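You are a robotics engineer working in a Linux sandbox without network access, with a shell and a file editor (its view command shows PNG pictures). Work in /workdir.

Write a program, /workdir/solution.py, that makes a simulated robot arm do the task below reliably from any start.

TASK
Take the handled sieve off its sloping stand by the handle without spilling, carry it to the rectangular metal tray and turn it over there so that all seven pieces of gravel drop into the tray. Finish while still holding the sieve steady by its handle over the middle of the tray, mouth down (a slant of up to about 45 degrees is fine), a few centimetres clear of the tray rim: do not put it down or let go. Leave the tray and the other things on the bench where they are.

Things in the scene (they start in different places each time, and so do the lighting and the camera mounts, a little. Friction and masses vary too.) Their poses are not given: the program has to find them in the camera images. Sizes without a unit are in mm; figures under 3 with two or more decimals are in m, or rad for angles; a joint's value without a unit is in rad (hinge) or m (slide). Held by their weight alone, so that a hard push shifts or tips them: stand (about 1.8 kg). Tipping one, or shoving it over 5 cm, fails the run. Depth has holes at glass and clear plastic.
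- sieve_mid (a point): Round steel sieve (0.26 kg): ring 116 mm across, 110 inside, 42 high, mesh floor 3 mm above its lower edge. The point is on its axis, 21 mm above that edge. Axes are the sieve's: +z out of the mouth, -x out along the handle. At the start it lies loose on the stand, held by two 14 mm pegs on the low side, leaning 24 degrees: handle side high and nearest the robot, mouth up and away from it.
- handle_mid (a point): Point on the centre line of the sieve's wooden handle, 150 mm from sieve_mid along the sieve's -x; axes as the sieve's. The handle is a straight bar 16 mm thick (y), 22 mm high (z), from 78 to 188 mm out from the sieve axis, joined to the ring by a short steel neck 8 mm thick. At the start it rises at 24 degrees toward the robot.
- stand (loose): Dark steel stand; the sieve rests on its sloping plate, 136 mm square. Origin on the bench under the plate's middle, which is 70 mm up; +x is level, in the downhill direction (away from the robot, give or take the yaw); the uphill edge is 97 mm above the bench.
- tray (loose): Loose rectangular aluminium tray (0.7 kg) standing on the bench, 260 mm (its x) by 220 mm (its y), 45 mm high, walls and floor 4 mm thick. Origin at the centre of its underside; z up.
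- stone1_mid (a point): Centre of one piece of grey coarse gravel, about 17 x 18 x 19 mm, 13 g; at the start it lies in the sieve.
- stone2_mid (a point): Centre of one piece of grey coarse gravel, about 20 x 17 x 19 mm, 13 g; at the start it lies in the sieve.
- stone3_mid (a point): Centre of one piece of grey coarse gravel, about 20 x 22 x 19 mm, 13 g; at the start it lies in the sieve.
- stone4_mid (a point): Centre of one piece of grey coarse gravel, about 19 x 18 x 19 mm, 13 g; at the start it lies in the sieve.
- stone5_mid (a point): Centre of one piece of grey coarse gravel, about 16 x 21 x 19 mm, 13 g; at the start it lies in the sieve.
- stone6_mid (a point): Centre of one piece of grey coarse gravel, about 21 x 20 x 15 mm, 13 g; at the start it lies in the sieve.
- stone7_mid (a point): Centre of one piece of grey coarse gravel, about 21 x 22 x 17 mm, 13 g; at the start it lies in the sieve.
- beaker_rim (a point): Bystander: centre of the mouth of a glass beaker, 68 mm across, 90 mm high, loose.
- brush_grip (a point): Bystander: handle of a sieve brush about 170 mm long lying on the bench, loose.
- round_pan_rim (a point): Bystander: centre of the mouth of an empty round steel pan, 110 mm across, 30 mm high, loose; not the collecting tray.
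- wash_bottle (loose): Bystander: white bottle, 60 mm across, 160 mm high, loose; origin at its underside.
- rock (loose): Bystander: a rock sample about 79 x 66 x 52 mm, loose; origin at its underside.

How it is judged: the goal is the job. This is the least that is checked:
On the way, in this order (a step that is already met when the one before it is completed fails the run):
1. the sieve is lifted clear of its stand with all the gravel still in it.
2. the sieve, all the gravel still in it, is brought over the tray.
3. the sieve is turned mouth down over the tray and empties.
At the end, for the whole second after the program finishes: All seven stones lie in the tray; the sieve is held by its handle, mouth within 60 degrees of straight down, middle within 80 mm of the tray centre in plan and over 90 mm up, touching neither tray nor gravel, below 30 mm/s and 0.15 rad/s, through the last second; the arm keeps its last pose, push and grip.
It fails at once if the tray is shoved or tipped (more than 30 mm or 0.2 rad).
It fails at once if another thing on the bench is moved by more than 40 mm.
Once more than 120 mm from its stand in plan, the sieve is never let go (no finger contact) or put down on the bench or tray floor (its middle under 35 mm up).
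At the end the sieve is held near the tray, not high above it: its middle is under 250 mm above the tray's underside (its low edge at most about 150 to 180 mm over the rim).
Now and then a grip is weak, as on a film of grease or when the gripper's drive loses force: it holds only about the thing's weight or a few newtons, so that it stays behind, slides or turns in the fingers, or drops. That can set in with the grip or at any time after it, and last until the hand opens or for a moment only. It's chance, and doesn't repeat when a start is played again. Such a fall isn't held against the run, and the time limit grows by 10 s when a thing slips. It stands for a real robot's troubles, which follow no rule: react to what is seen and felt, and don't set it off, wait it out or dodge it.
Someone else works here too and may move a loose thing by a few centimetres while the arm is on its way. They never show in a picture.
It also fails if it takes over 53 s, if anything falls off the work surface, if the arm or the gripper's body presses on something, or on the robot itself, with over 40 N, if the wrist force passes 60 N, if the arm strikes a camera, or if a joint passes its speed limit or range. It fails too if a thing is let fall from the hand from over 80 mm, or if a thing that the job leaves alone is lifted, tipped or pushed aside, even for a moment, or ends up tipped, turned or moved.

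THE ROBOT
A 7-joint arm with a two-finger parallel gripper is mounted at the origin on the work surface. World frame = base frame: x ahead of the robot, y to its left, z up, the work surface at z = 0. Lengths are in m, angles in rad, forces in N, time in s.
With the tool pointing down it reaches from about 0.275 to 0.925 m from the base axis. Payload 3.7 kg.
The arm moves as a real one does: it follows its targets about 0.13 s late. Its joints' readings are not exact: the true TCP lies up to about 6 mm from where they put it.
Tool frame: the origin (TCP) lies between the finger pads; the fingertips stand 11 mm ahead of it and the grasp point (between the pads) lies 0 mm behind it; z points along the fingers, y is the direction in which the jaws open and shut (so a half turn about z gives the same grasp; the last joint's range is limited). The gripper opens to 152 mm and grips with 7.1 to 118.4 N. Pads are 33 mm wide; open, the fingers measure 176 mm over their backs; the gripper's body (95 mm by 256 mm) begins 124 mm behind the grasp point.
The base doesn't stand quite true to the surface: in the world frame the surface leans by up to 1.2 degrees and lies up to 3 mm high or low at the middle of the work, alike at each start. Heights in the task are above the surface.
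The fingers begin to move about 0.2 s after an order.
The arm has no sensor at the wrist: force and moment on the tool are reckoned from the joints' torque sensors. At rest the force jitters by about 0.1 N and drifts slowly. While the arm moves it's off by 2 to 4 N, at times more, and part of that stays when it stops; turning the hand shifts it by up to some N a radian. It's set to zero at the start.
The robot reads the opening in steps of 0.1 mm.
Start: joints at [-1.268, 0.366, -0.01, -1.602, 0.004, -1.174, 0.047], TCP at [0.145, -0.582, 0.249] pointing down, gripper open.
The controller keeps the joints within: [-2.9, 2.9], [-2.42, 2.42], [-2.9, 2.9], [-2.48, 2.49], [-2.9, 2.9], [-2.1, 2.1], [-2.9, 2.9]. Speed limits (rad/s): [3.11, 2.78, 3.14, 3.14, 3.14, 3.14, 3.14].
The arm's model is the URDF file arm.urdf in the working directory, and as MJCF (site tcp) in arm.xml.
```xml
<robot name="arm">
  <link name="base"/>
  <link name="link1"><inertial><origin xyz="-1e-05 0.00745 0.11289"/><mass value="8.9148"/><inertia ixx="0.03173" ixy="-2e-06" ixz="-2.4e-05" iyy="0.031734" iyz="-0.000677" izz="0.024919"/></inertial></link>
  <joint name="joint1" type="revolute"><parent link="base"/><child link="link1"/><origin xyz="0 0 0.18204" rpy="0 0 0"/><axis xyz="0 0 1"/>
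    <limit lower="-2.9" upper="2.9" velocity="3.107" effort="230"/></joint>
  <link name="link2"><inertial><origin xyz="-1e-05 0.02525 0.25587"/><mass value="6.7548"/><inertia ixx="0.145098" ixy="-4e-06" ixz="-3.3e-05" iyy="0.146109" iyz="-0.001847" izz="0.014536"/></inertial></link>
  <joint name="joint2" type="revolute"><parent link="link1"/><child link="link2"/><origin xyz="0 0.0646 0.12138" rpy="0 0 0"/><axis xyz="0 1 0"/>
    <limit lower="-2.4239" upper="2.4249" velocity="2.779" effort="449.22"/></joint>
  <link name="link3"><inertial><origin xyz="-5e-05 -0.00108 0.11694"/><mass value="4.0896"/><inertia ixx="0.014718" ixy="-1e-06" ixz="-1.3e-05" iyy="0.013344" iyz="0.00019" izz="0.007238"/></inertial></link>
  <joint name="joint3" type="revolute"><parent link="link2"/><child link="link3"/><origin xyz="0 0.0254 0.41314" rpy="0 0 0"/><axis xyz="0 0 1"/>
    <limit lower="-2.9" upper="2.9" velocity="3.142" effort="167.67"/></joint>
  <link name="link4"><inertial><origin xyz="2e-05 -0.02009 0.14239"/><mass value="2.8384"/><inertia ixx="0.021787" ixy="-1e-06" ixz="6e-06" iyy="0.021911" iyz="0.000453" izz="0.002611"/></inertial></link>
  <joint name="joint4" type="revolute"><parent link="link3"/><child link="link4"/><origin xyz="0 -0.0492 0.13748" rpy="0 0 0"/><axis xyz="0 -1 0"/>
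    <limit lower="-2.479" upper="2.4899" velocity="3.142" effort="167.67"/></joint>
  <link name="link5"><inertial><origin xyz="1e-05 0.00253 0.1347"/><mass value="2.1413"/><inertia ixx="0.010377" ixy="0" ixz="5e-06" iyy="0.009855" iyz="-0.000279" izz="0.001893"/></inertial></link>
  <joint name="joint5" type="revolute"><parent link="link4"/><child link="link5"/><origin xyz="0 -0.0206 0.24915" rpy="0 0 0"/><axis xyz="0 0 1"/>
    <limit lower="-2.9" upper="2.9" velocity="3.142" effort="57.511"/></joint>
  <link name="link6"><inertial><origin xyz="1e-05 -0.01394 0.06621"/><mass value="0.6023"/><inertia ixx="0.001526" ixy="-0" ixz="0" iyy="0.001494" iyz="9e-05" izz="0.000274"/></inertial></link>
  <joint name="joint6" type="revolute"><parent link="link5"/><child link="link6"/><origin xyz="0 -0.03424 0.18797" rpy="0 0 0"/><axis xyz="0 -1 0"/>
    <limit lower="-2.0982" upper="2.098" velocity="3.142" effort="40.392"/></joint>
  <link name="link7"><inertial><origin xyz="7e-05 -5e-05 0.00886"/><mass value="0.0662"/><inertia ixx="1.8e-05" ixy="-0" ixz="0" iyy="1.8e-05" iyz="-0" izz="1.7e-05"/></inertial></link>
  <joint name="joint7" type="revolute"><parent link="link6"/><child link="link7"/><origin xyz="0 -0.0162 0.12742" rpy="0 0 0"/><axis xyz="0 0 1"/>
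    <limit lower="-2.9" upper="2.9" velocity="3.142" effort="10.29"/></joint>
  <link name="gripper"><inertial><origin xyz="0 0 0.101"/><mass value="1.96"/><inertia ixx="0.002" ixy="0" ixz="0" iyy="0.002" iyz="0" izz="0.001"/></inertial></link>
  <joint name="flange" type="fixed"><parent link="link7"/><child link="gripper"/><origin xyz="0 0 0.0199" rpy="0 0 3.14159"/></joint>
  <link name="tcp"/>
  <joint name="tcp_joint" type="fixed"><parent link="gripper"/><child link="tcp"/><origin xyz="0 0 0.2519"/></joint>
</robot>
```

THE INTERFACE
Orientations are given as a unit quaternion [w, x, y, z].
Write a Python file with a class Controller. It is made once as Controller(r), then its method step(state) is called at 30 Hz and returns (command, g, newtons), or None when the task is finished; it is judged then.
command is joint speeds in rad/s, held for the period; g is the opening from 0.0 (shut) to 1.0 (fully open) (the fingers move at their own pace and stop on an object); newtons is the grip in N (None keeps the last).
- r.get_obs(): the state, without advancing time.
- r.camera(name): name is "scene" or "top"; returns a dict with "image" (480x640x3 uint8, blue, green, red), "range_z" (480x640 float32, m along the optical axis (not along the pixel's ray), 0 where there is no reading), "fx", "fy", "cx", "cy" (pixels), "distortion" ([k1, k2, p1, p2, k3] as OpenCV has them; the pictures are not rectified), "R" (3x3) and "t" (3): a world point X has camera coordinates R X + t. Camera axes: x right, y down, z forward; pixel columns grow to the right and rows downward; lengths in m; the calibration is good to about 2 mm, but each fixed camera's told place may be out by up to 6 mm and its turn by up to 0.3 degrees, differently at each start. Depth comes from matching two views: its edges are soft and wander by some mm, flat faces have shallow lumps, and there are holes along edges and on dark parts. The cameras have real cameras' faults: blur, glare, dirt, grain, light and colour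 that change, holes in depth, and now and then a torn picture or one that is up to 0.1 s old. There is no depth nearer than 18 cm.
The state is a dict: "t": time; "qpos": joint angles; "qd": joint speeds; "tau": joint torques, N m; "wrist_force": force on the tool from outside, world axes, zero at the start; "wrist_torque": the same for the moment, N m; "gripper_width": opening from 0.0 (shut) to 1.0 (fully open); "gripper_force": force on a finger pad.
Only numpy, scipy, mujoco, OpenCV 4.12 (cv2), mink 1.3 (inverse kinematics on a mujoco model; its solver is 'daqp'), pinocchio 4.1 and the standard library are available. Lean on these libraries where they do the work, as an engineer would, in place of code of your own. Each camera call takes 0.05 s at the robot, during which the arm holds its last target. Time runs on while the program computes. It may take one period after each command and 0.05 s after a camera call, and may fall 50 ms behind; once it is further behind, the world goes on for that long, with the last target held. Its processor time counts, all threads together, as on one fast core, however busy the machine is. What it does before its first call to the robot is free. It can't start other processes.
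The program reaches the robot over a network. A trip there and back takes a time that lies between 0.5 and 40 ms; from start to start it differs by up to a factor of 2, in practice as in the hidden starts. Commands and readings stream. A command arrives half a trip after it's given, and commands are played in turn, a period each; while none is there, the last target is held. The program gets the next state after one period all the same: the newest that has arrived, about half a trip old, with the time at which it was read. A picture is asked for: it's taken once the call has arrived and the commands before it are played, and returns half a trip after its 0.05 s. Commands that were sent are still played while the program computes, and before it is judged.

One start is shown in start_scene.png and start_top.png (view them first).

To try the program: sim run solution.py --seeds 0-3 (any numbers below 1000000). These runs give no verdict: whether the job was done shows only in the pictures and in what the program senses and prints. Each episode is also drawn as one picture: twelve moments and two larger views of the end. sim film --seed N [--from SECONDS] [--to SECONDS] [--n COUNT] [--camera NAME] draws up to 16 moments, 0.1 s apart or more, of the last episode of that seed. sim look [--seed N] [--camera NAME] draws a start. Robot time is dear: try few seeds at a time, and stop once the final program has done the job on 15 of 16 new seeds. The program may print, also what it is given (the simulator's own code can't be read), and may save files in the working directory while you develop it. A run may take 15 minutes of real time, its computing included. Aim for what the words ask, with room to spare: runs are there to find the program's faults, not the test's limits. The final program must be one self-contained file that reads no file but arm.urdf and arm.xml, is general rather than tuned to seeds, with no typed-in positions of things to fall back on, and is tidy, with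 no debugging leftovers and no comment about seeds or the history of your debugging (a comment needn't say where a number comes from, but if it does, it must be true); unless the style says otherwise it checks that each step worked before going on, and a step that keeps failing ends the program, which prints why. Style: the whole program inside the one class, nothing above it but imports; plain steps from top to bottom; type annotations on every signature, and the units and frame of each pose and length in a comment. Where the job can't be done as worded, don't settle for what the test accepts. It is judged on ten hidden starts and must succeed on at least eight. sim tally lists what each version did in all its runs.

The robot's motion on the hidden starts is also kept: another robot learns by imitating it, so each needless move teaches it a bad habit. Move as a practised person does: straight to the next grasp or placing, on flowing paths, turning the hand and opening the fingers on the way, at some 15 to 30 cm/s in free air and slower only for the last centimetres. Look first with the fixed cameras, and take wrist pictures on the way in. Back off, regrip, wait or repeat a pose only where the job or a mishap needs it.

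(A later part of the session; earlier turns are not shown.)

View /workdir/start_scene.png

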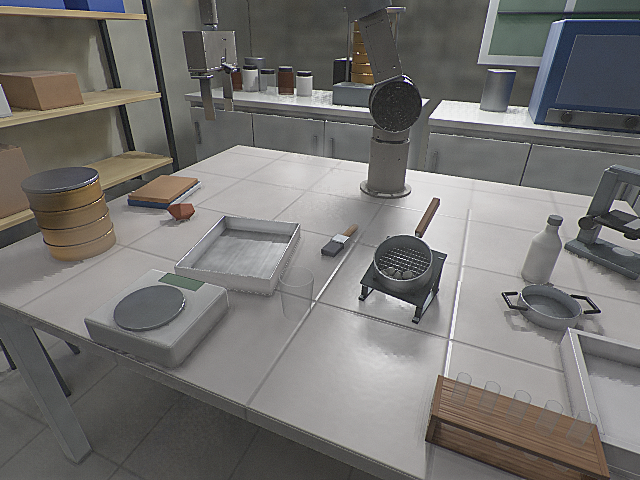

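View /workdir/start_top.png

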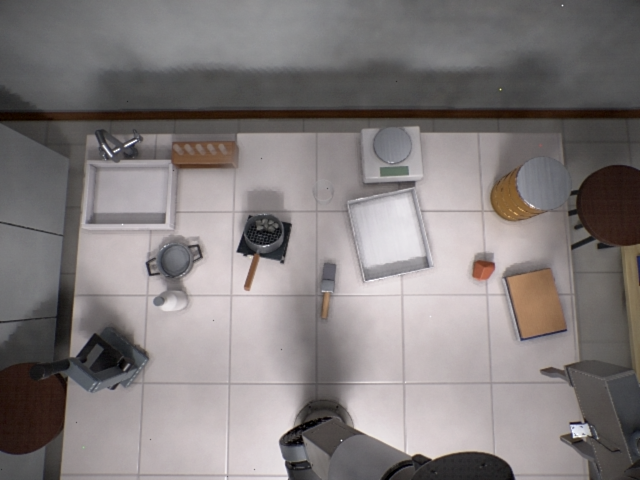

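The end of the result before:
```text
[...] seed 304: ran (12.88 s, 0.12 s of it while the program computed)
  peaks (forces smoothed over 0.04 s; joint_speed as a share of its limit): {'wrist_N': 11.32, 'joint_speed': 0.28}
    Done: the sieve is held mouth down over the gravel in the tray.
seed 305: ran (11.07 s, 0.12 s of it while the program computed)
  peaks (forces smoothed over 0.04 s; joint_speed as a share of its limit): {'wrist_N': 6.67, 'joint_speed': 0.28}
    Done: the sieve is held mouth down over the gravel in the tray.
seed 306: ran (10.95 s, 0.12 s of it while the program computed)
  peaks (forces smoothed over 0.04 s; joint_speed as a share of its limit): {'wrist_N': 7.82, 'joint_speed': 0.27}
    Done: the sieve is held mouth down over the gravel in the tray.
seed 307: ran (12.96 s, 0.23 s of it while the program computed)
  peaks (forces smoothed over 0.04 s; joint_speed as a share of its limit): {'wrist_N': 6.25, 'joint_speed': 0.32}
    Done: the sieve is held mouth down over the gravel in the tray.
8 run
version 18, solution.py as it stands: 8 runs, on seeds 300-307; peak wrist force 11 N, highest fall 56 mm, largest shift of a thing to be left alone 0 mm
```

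```bash
cd /workdir; sim run solution.py --seeds 308-315 | cut -c1-200 | grep -v -e drawn -e printed; sim tally | tail -1; python3 - <<'E'
import cv2,numpy as np,glob
fs=sorted(glob.glob('/workdir/pics/film_*_3[01]?.png'),key=lambda f:f[-7:])
for k in range(4):
    rows=[]
    for f in fs[4*k:4*k+4]:
        im=cv2.imread(f);top=im[675:,:600];sc=im[675:,600:]
        r=np.hstack([cv2.resize(top[150:285,160:440],(933,450),interpolation=cv2.INTER_CUBIC),cv2.resize(sc[180:350,120:490],(980,450),interpolation=cv2.INTER_CUBIC)]);cv2.putText(r,f[-7:-4],(5,25),0,.9,(0,0,255),2);rows.append(r)
    cv2.imwrite(f'/workdir/pics/f{k}.png',np.vstack(rows))
E
```

View /workdir/pics/f0.png

View /workdir/pics/f1.png

View /workdir/pics/f2.png

View /workdir/pics/f3.png

```text
seed 308: ran (11.08 s, 0.16 s of it while the program computed)
  peaks (forces smoothed over 0.04 s; joint_speed as a share of its limit): {'wrist_N': 7.35, 'joint_speed': 0.28}
    Done: the sieve is held mouth down over the gravel in the tray.
seed 309: ran (12.29 s, 0.17 s of it while the program computed)
  peaks (forces smoothed over 0.04 s; joint_speed as a share of its limit): {'wrist_N': 12.65, 'joint_speed': 0.28}
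    Done: the sieve is held mouth down over the gravel in the tray.
seed 310: ran (13.19 s, 0.23 s of it while the program computed)
  peaks (forces smoothed over 0.04 s; joint_speed as a share of its limit): {'wrist_N': 13.87, 'joint_speed': 0.27}
    Done: the sieve is held mouth down over the gravel in the tray.
seed 311: ran (12.67 s, 0.22 s of it while the program computed)
  peaks (forces smoothed over 0.04 s; joint_speed as a share of its limit): {'wrist_N': 13.08, 'joint_speed': 0.28}
    Done: the sieve is held mouth down over the gravel in the tray.
seed 312: ran (13.23 s, 0.57 s of it while the program computed)
  peaks (forces smoothed over 0.04 s; joint_speed as a share of its limit): {'wrist_N': 11.71, 'joint_speed': 0.27}
    Done: the sieve is held mouth down over the gravel in the tray.
seed 313: ran (13.29 s, 0.63 s of it while the program computed)
  peaks (forces smoothed over 0.04 s; joint_speed as a share of its limit): {'wrist_N': 9.24, 'joint_speed': 0.28}
    Done: the sieve is held mouth down over the gravel in the tray.
seed 314: ran (11.33 s, 0.41 s of it while the program computed)
  peaks (forces smoothed over 0.04 s; joint_speed as a share of its limit): {'wrist_N': 8.74, 'joint_speed': 0.28}
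    Done: the sieve is held mouth down over the gravel in the tray.
seed 315: ran (12.93 s, 0.17 s of it while the program computed)
  peaks (forces smoothed over 0.04 s; joint_speed as a share of its limit): {'wrist_N': 8.19, 'joint_speed': 0.28}
    Done: the sieve is held mouth down over the gravel in the tray.
8 run
version 18, solution.py as it stands: 16 runs, on seeds 300-315; peak wrist force 14 N, highest fall 64 mm, largest shift of a thing to be left alone 0 mm
```

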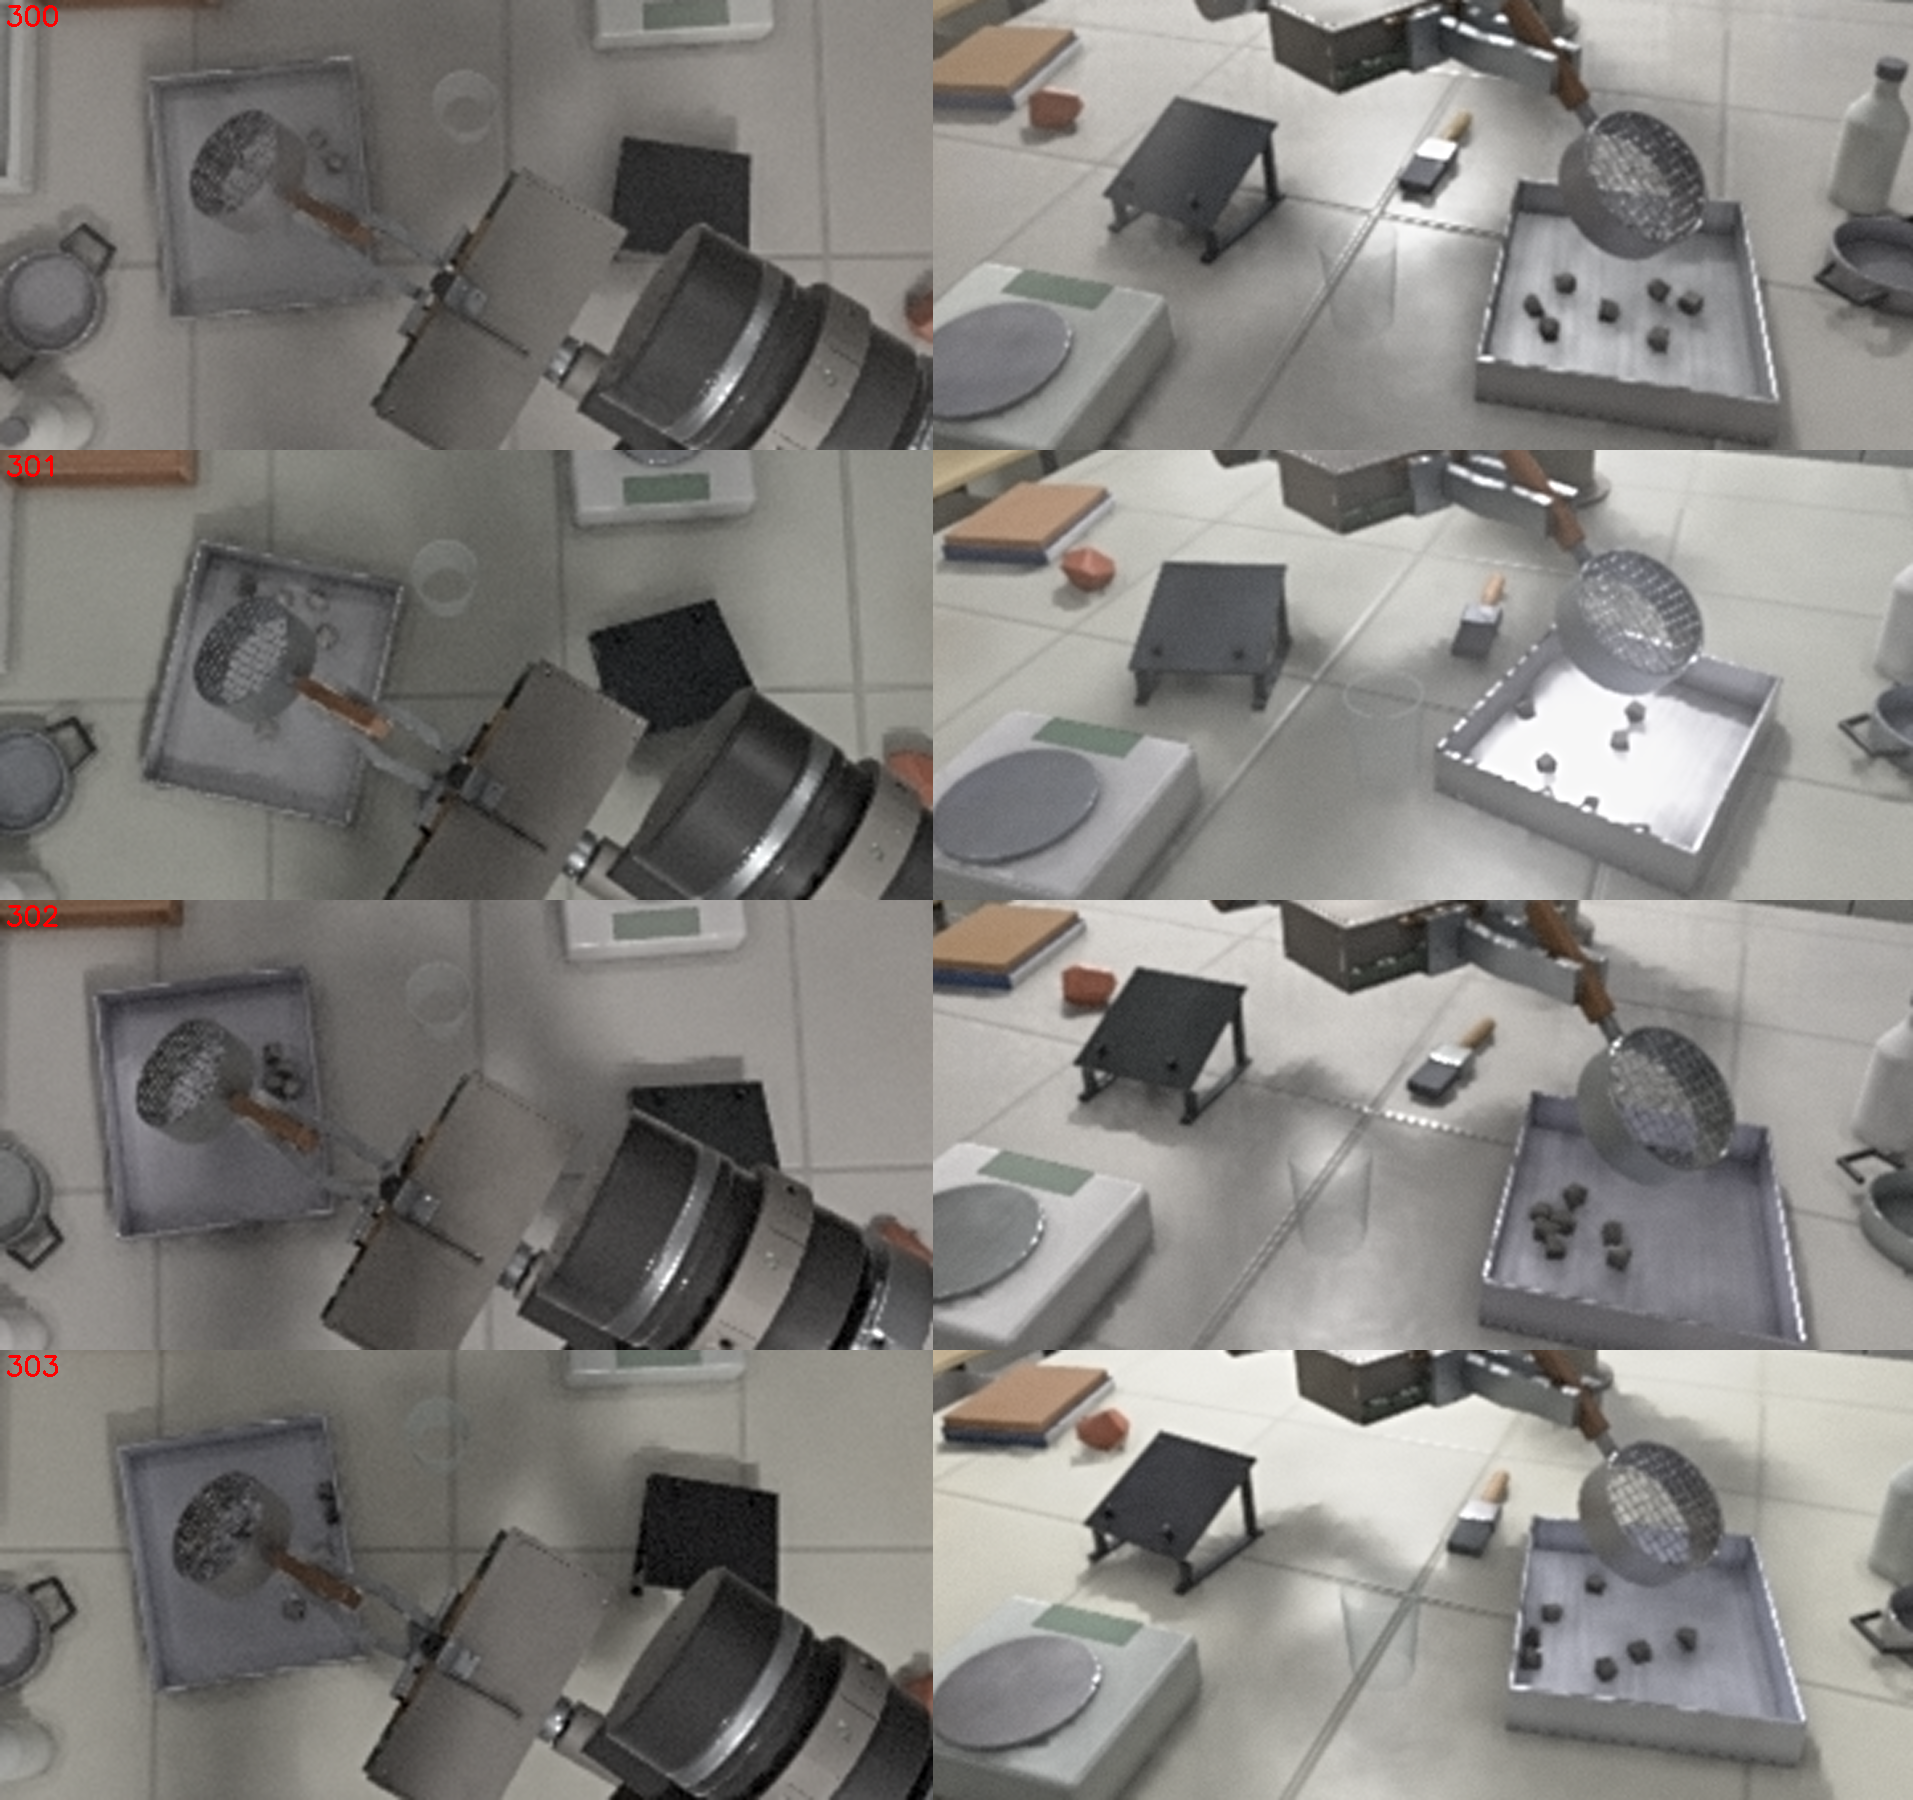

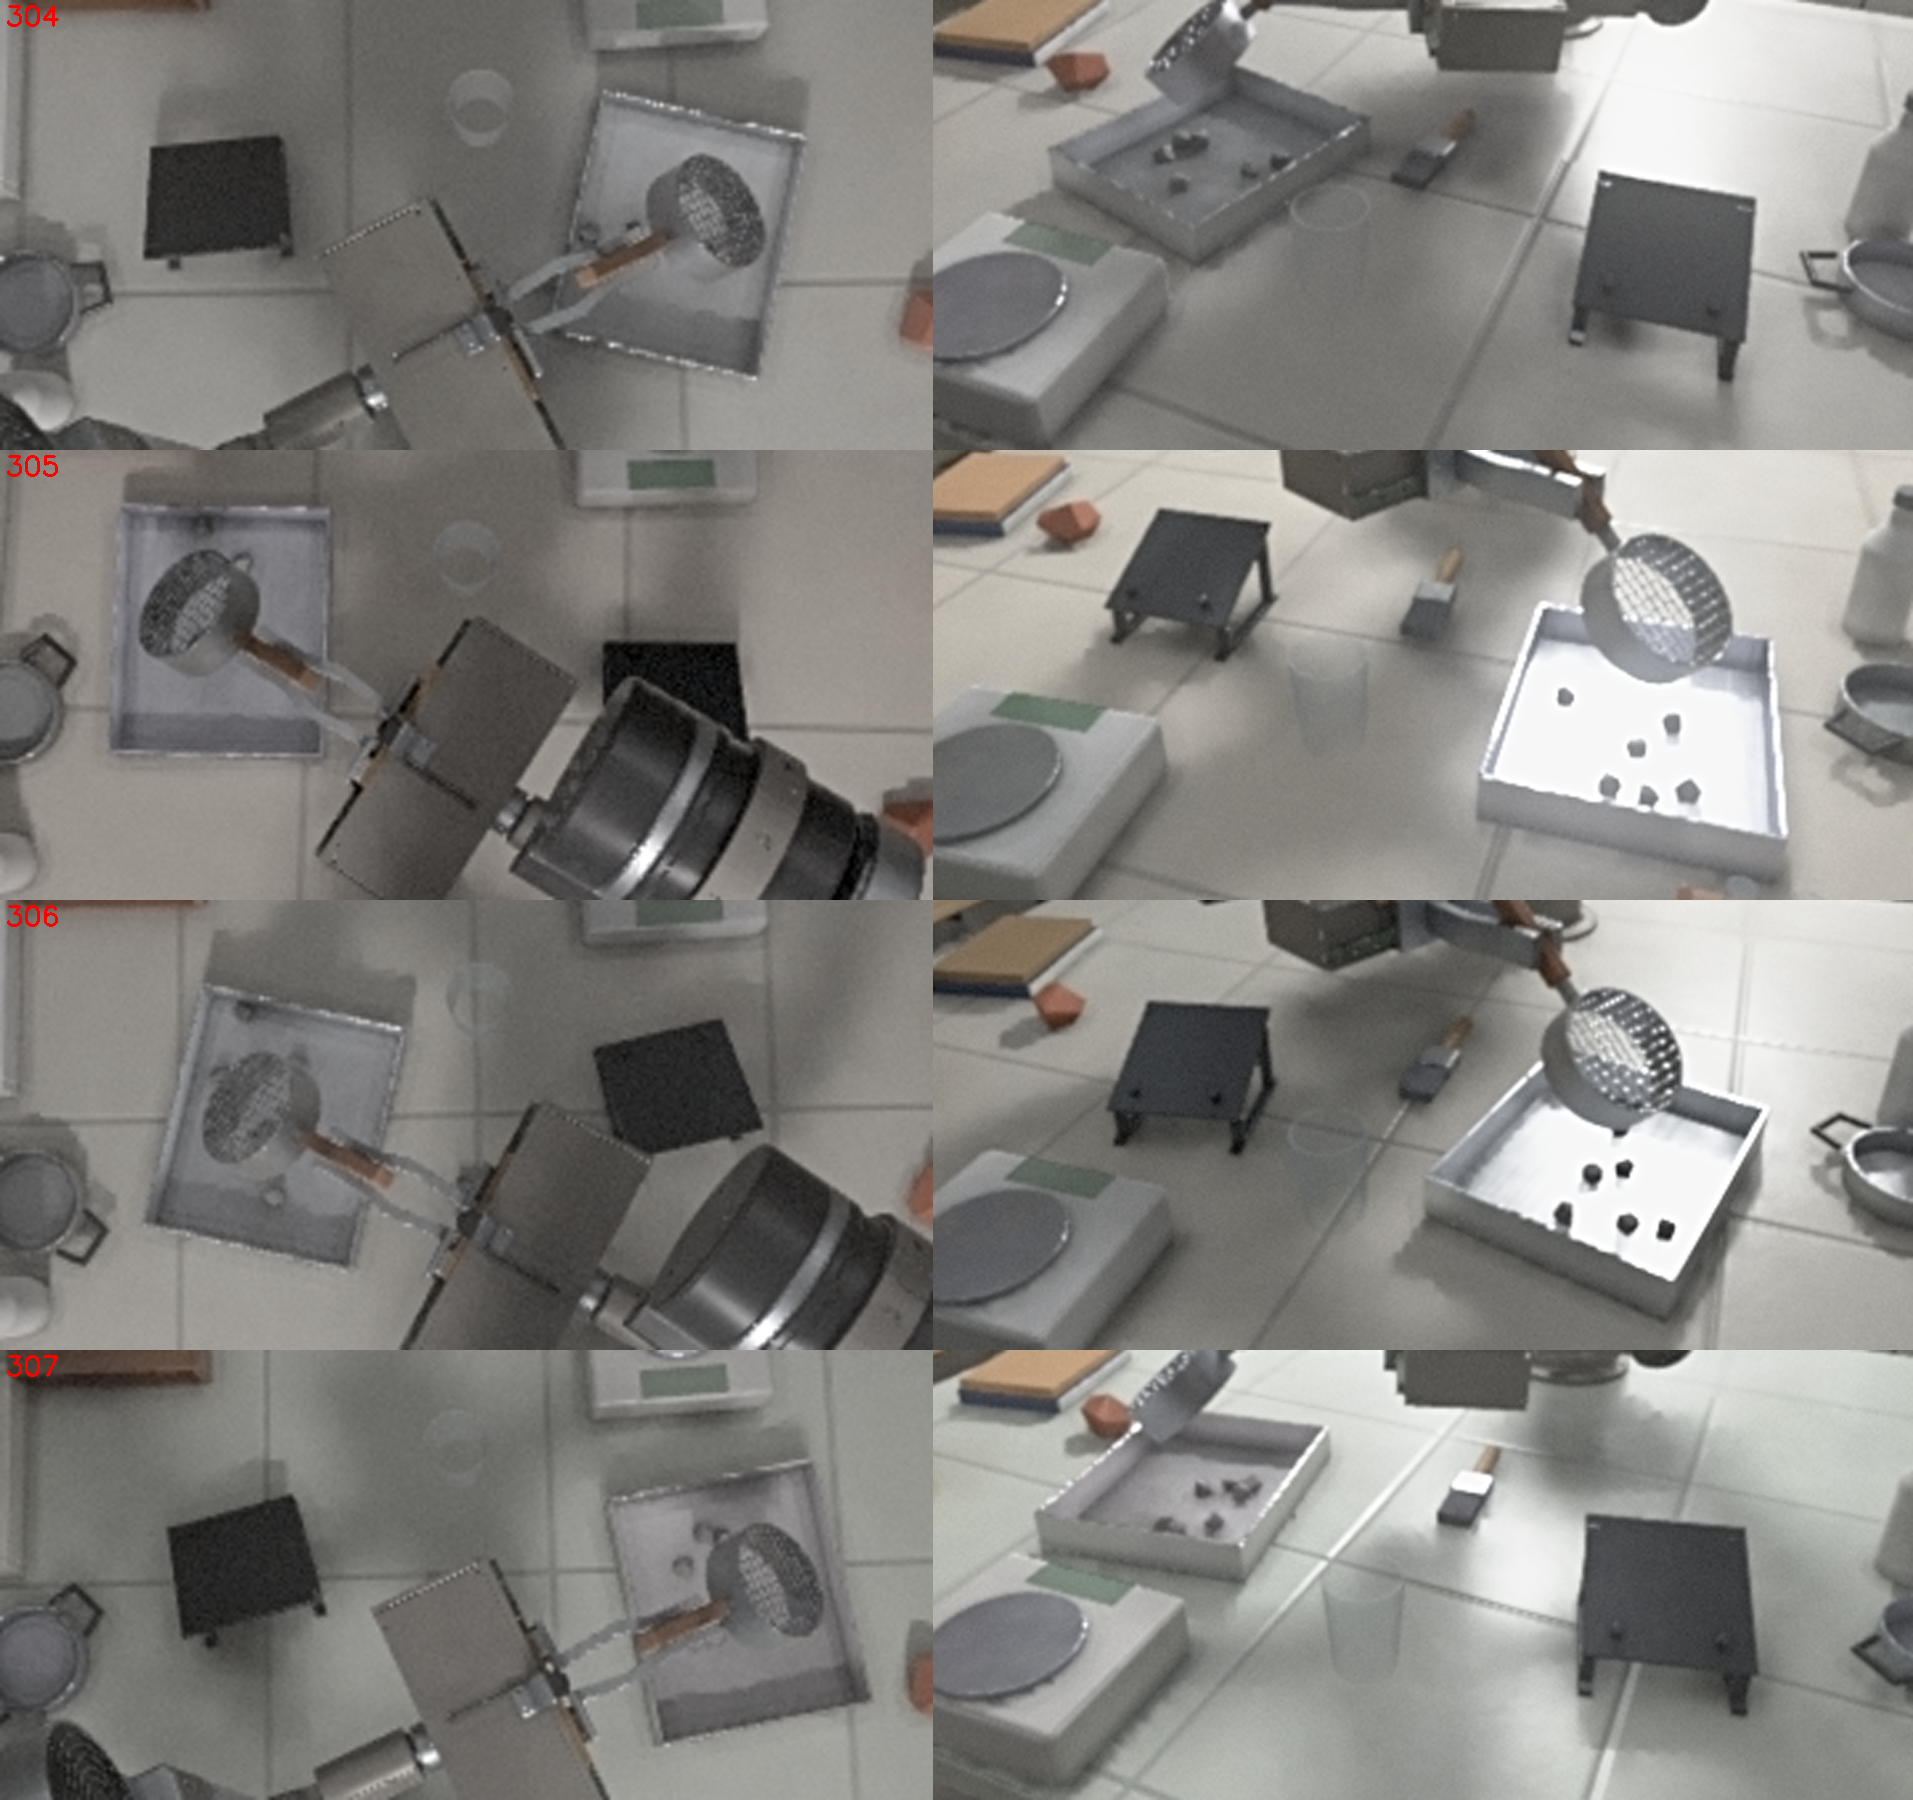

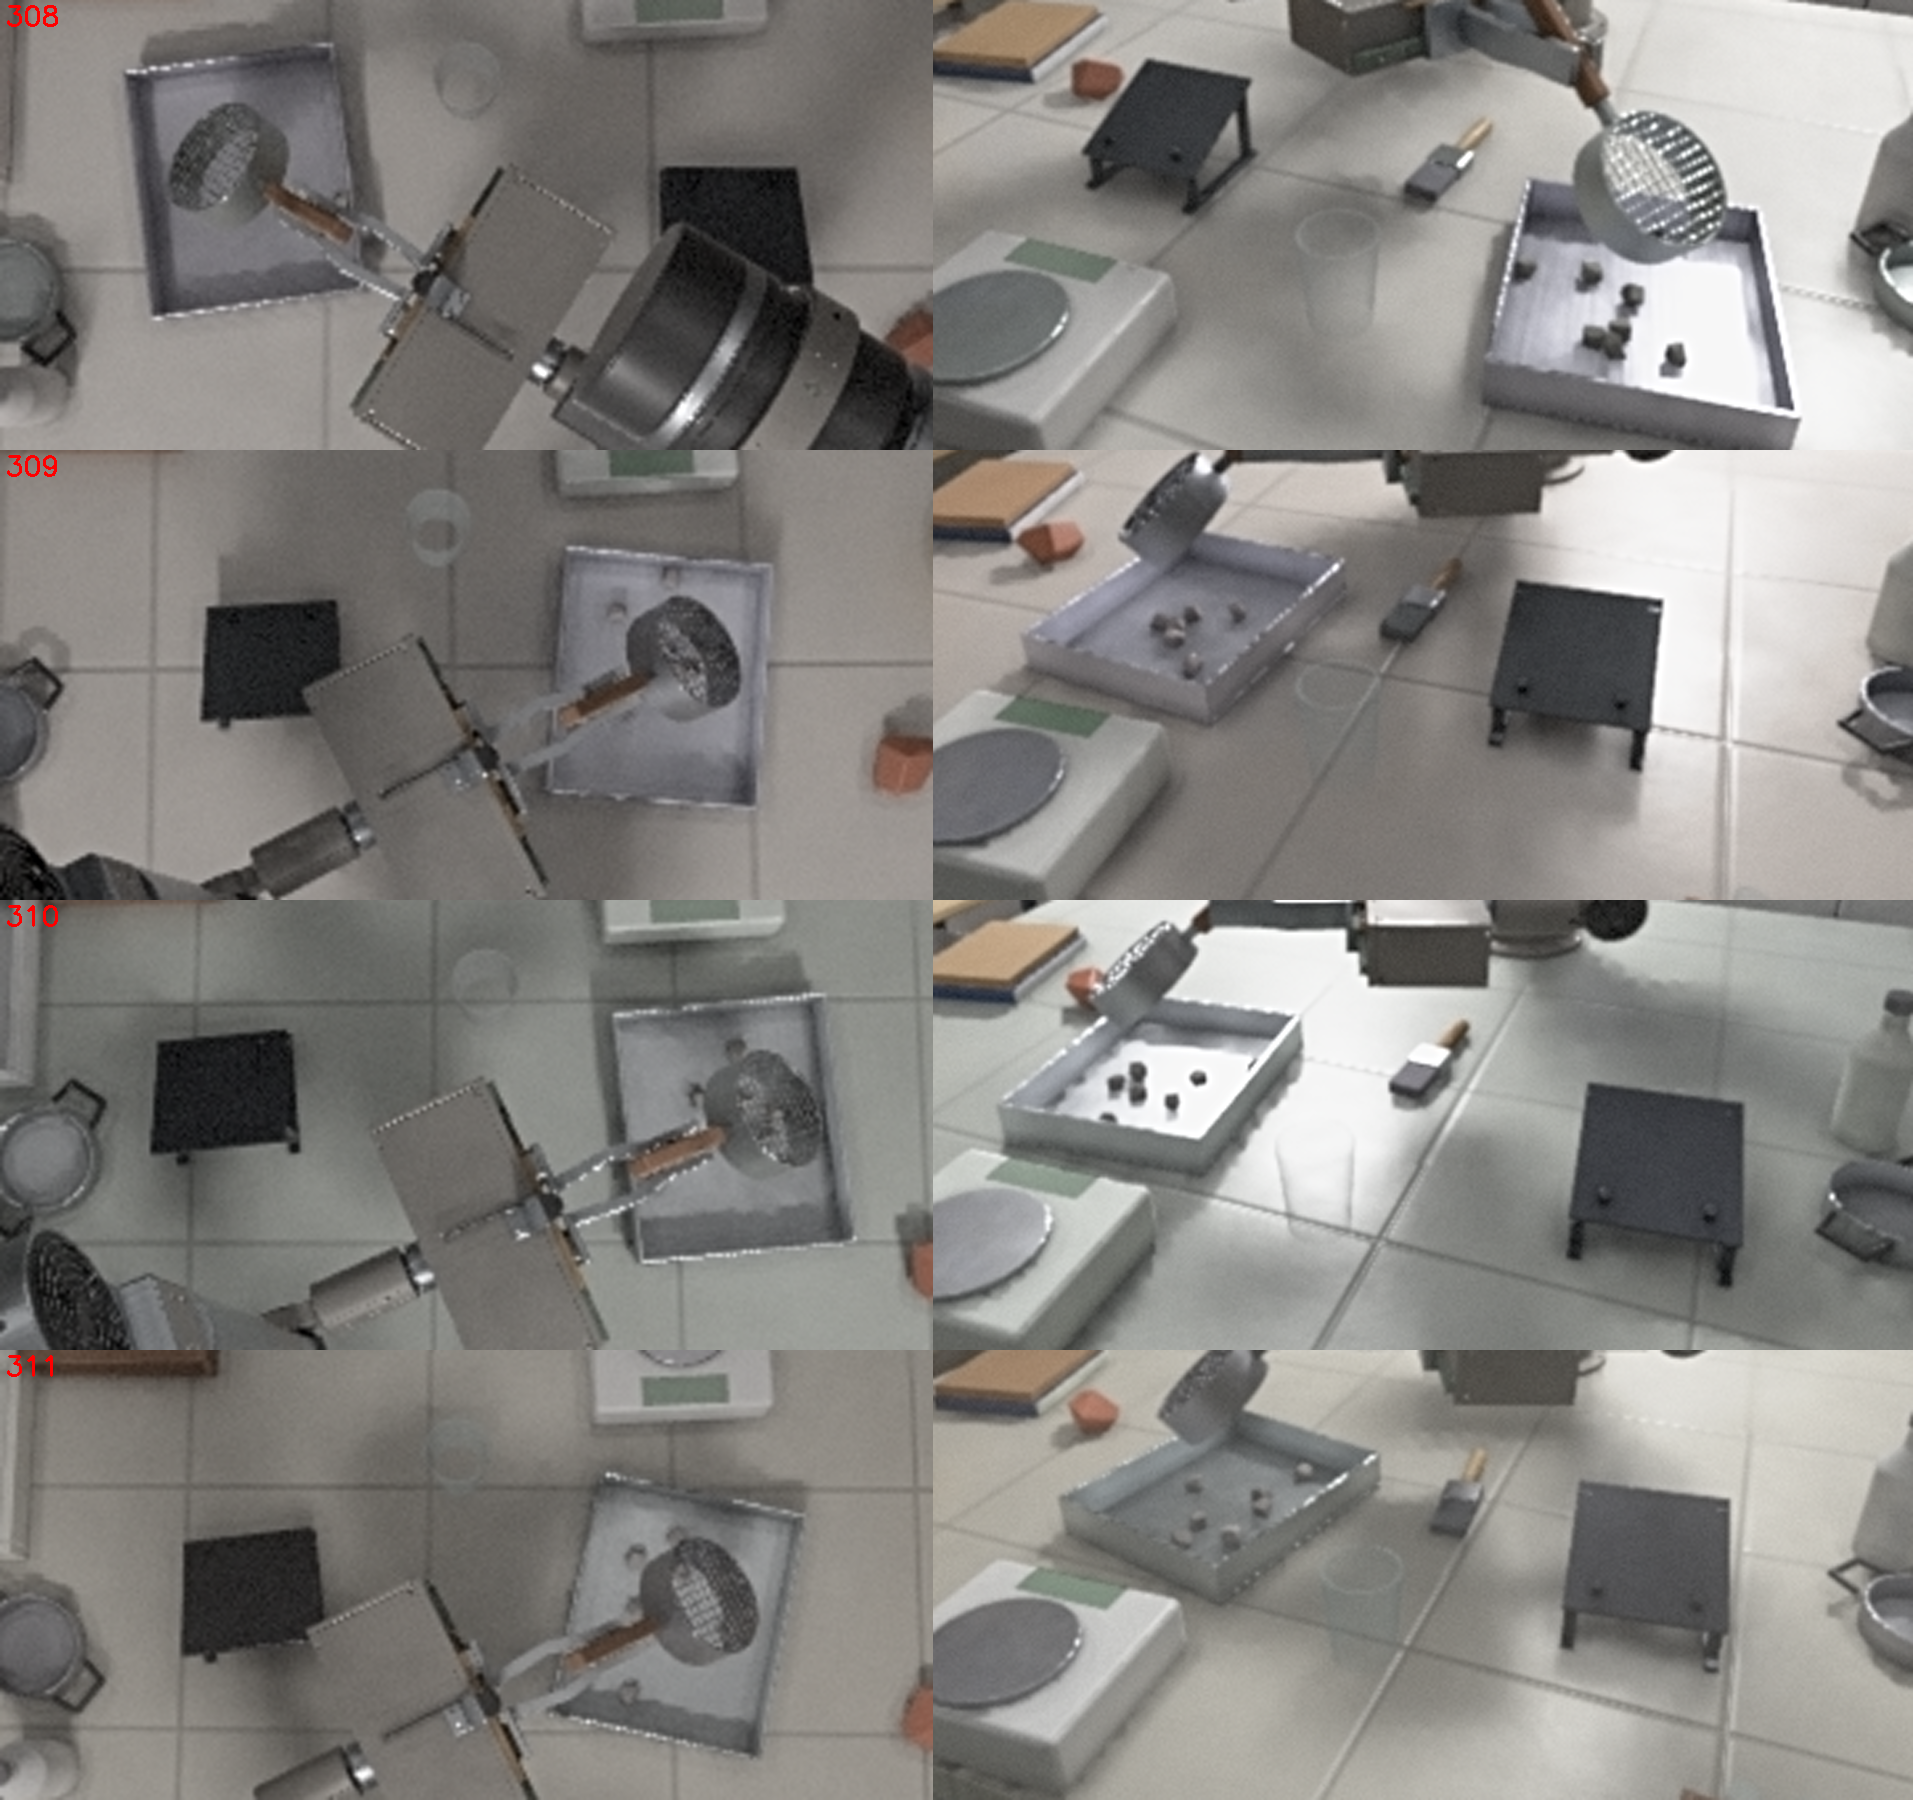

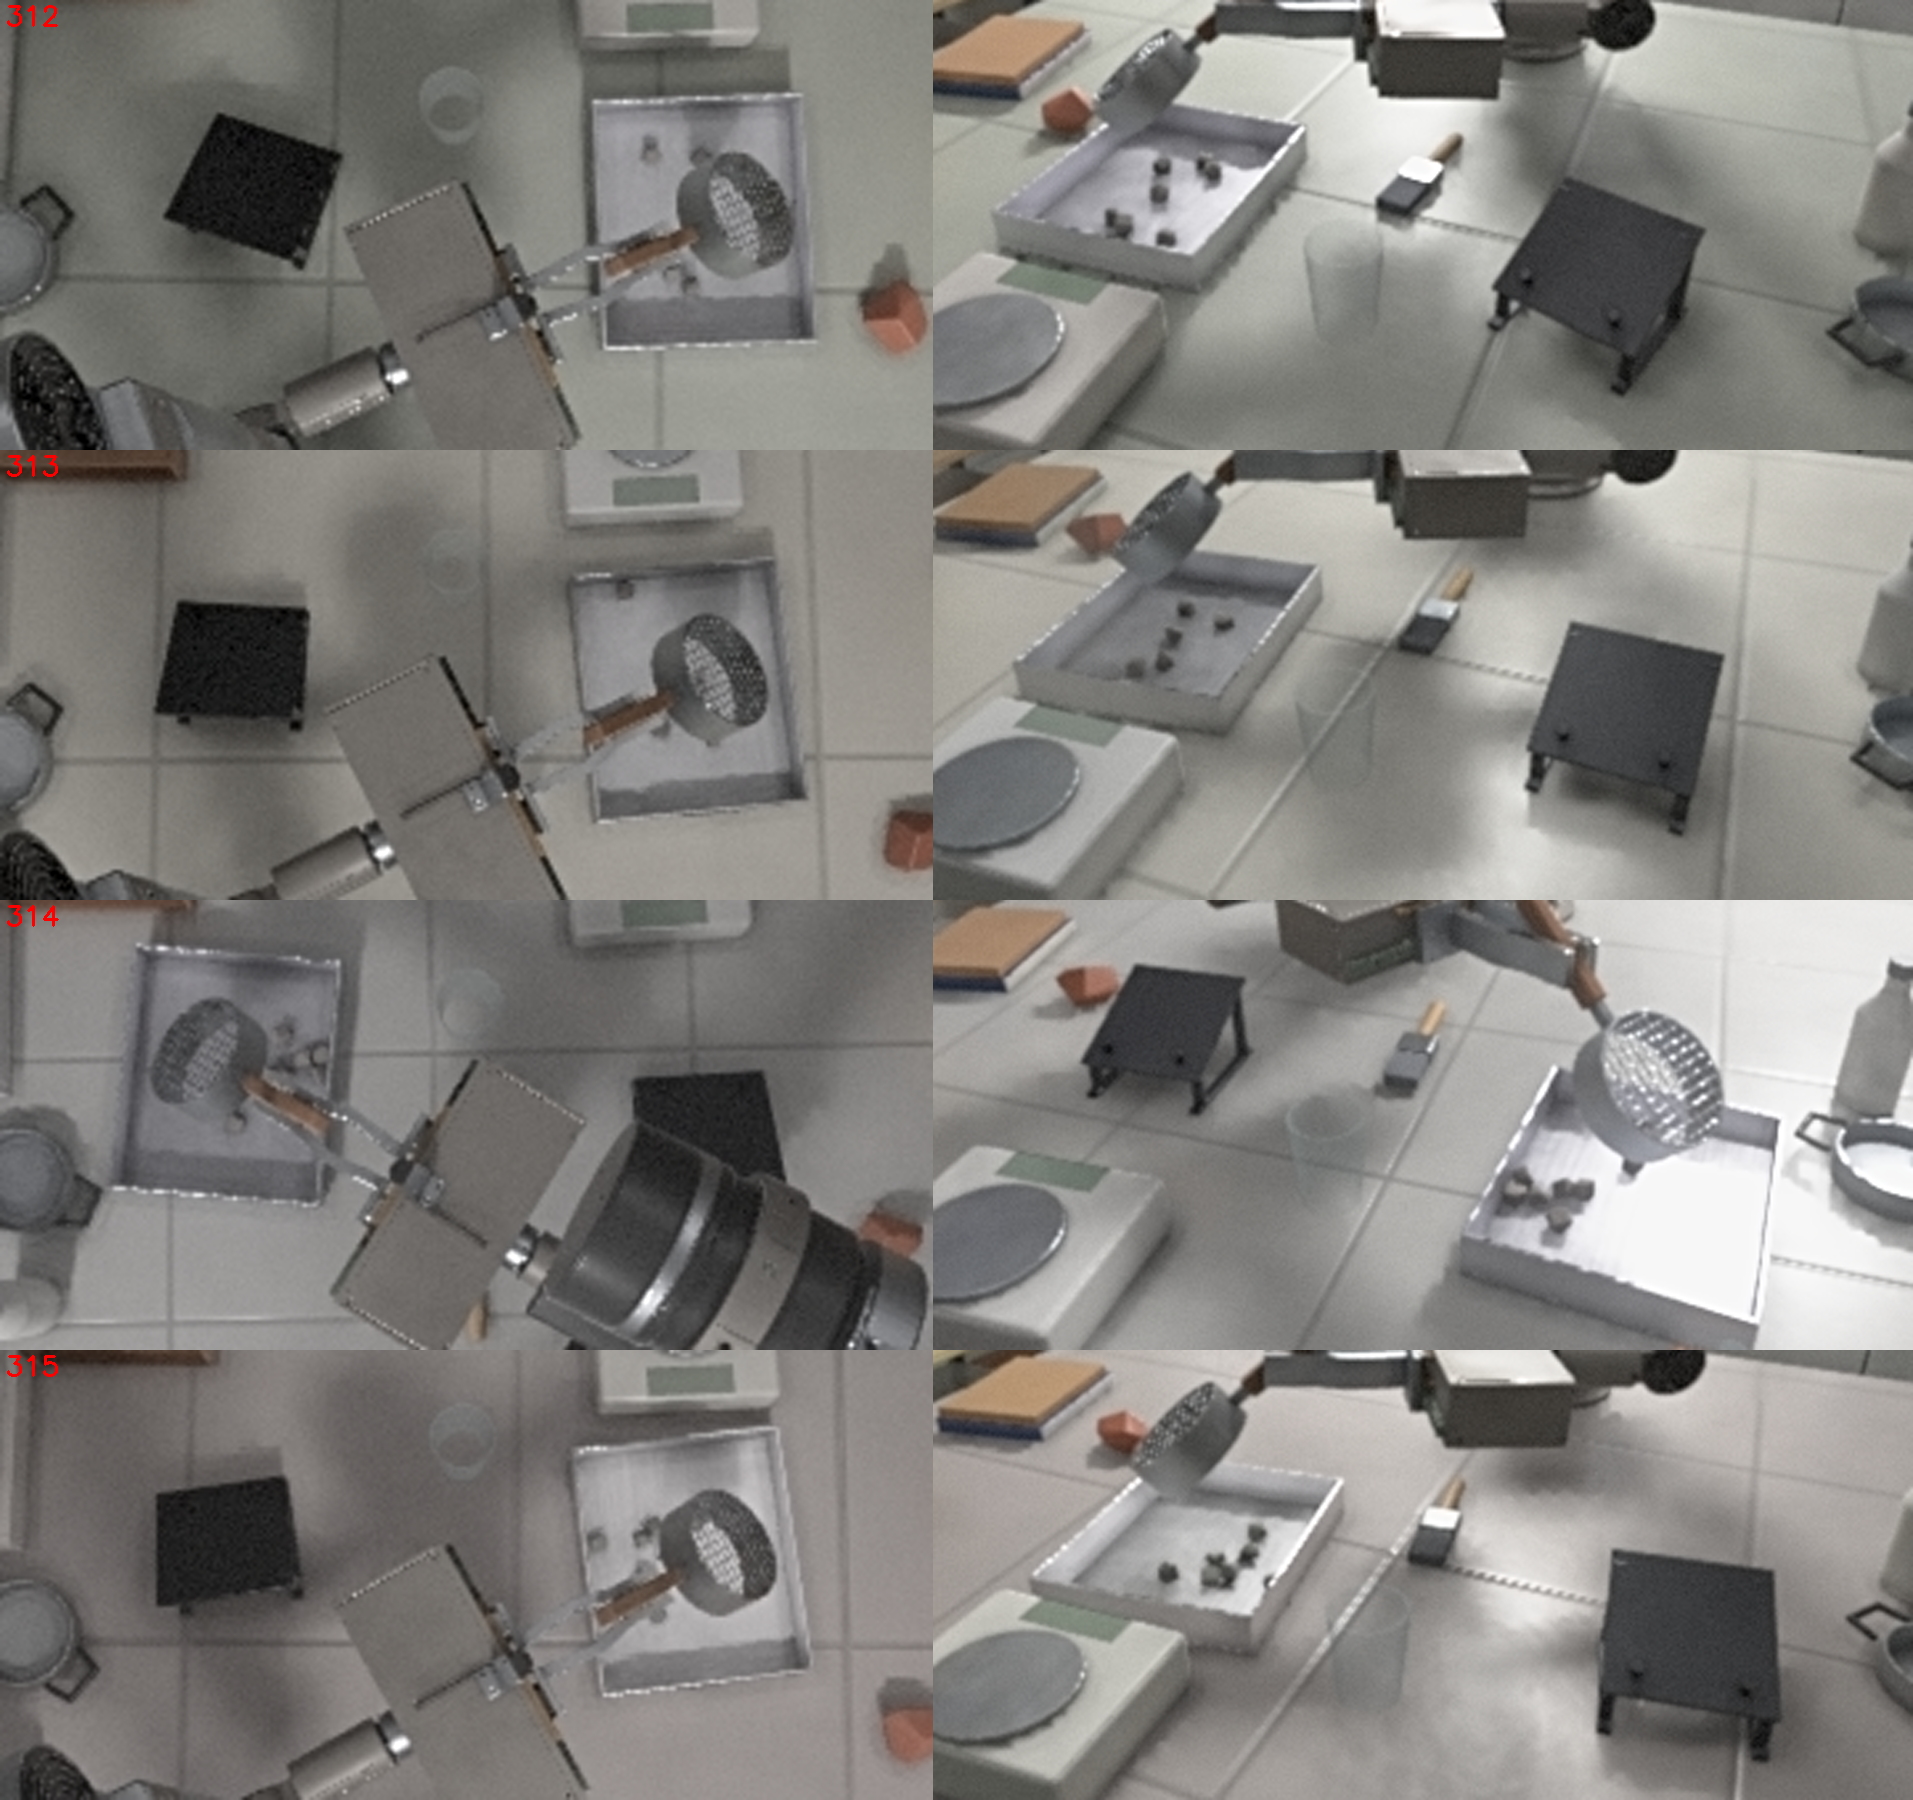

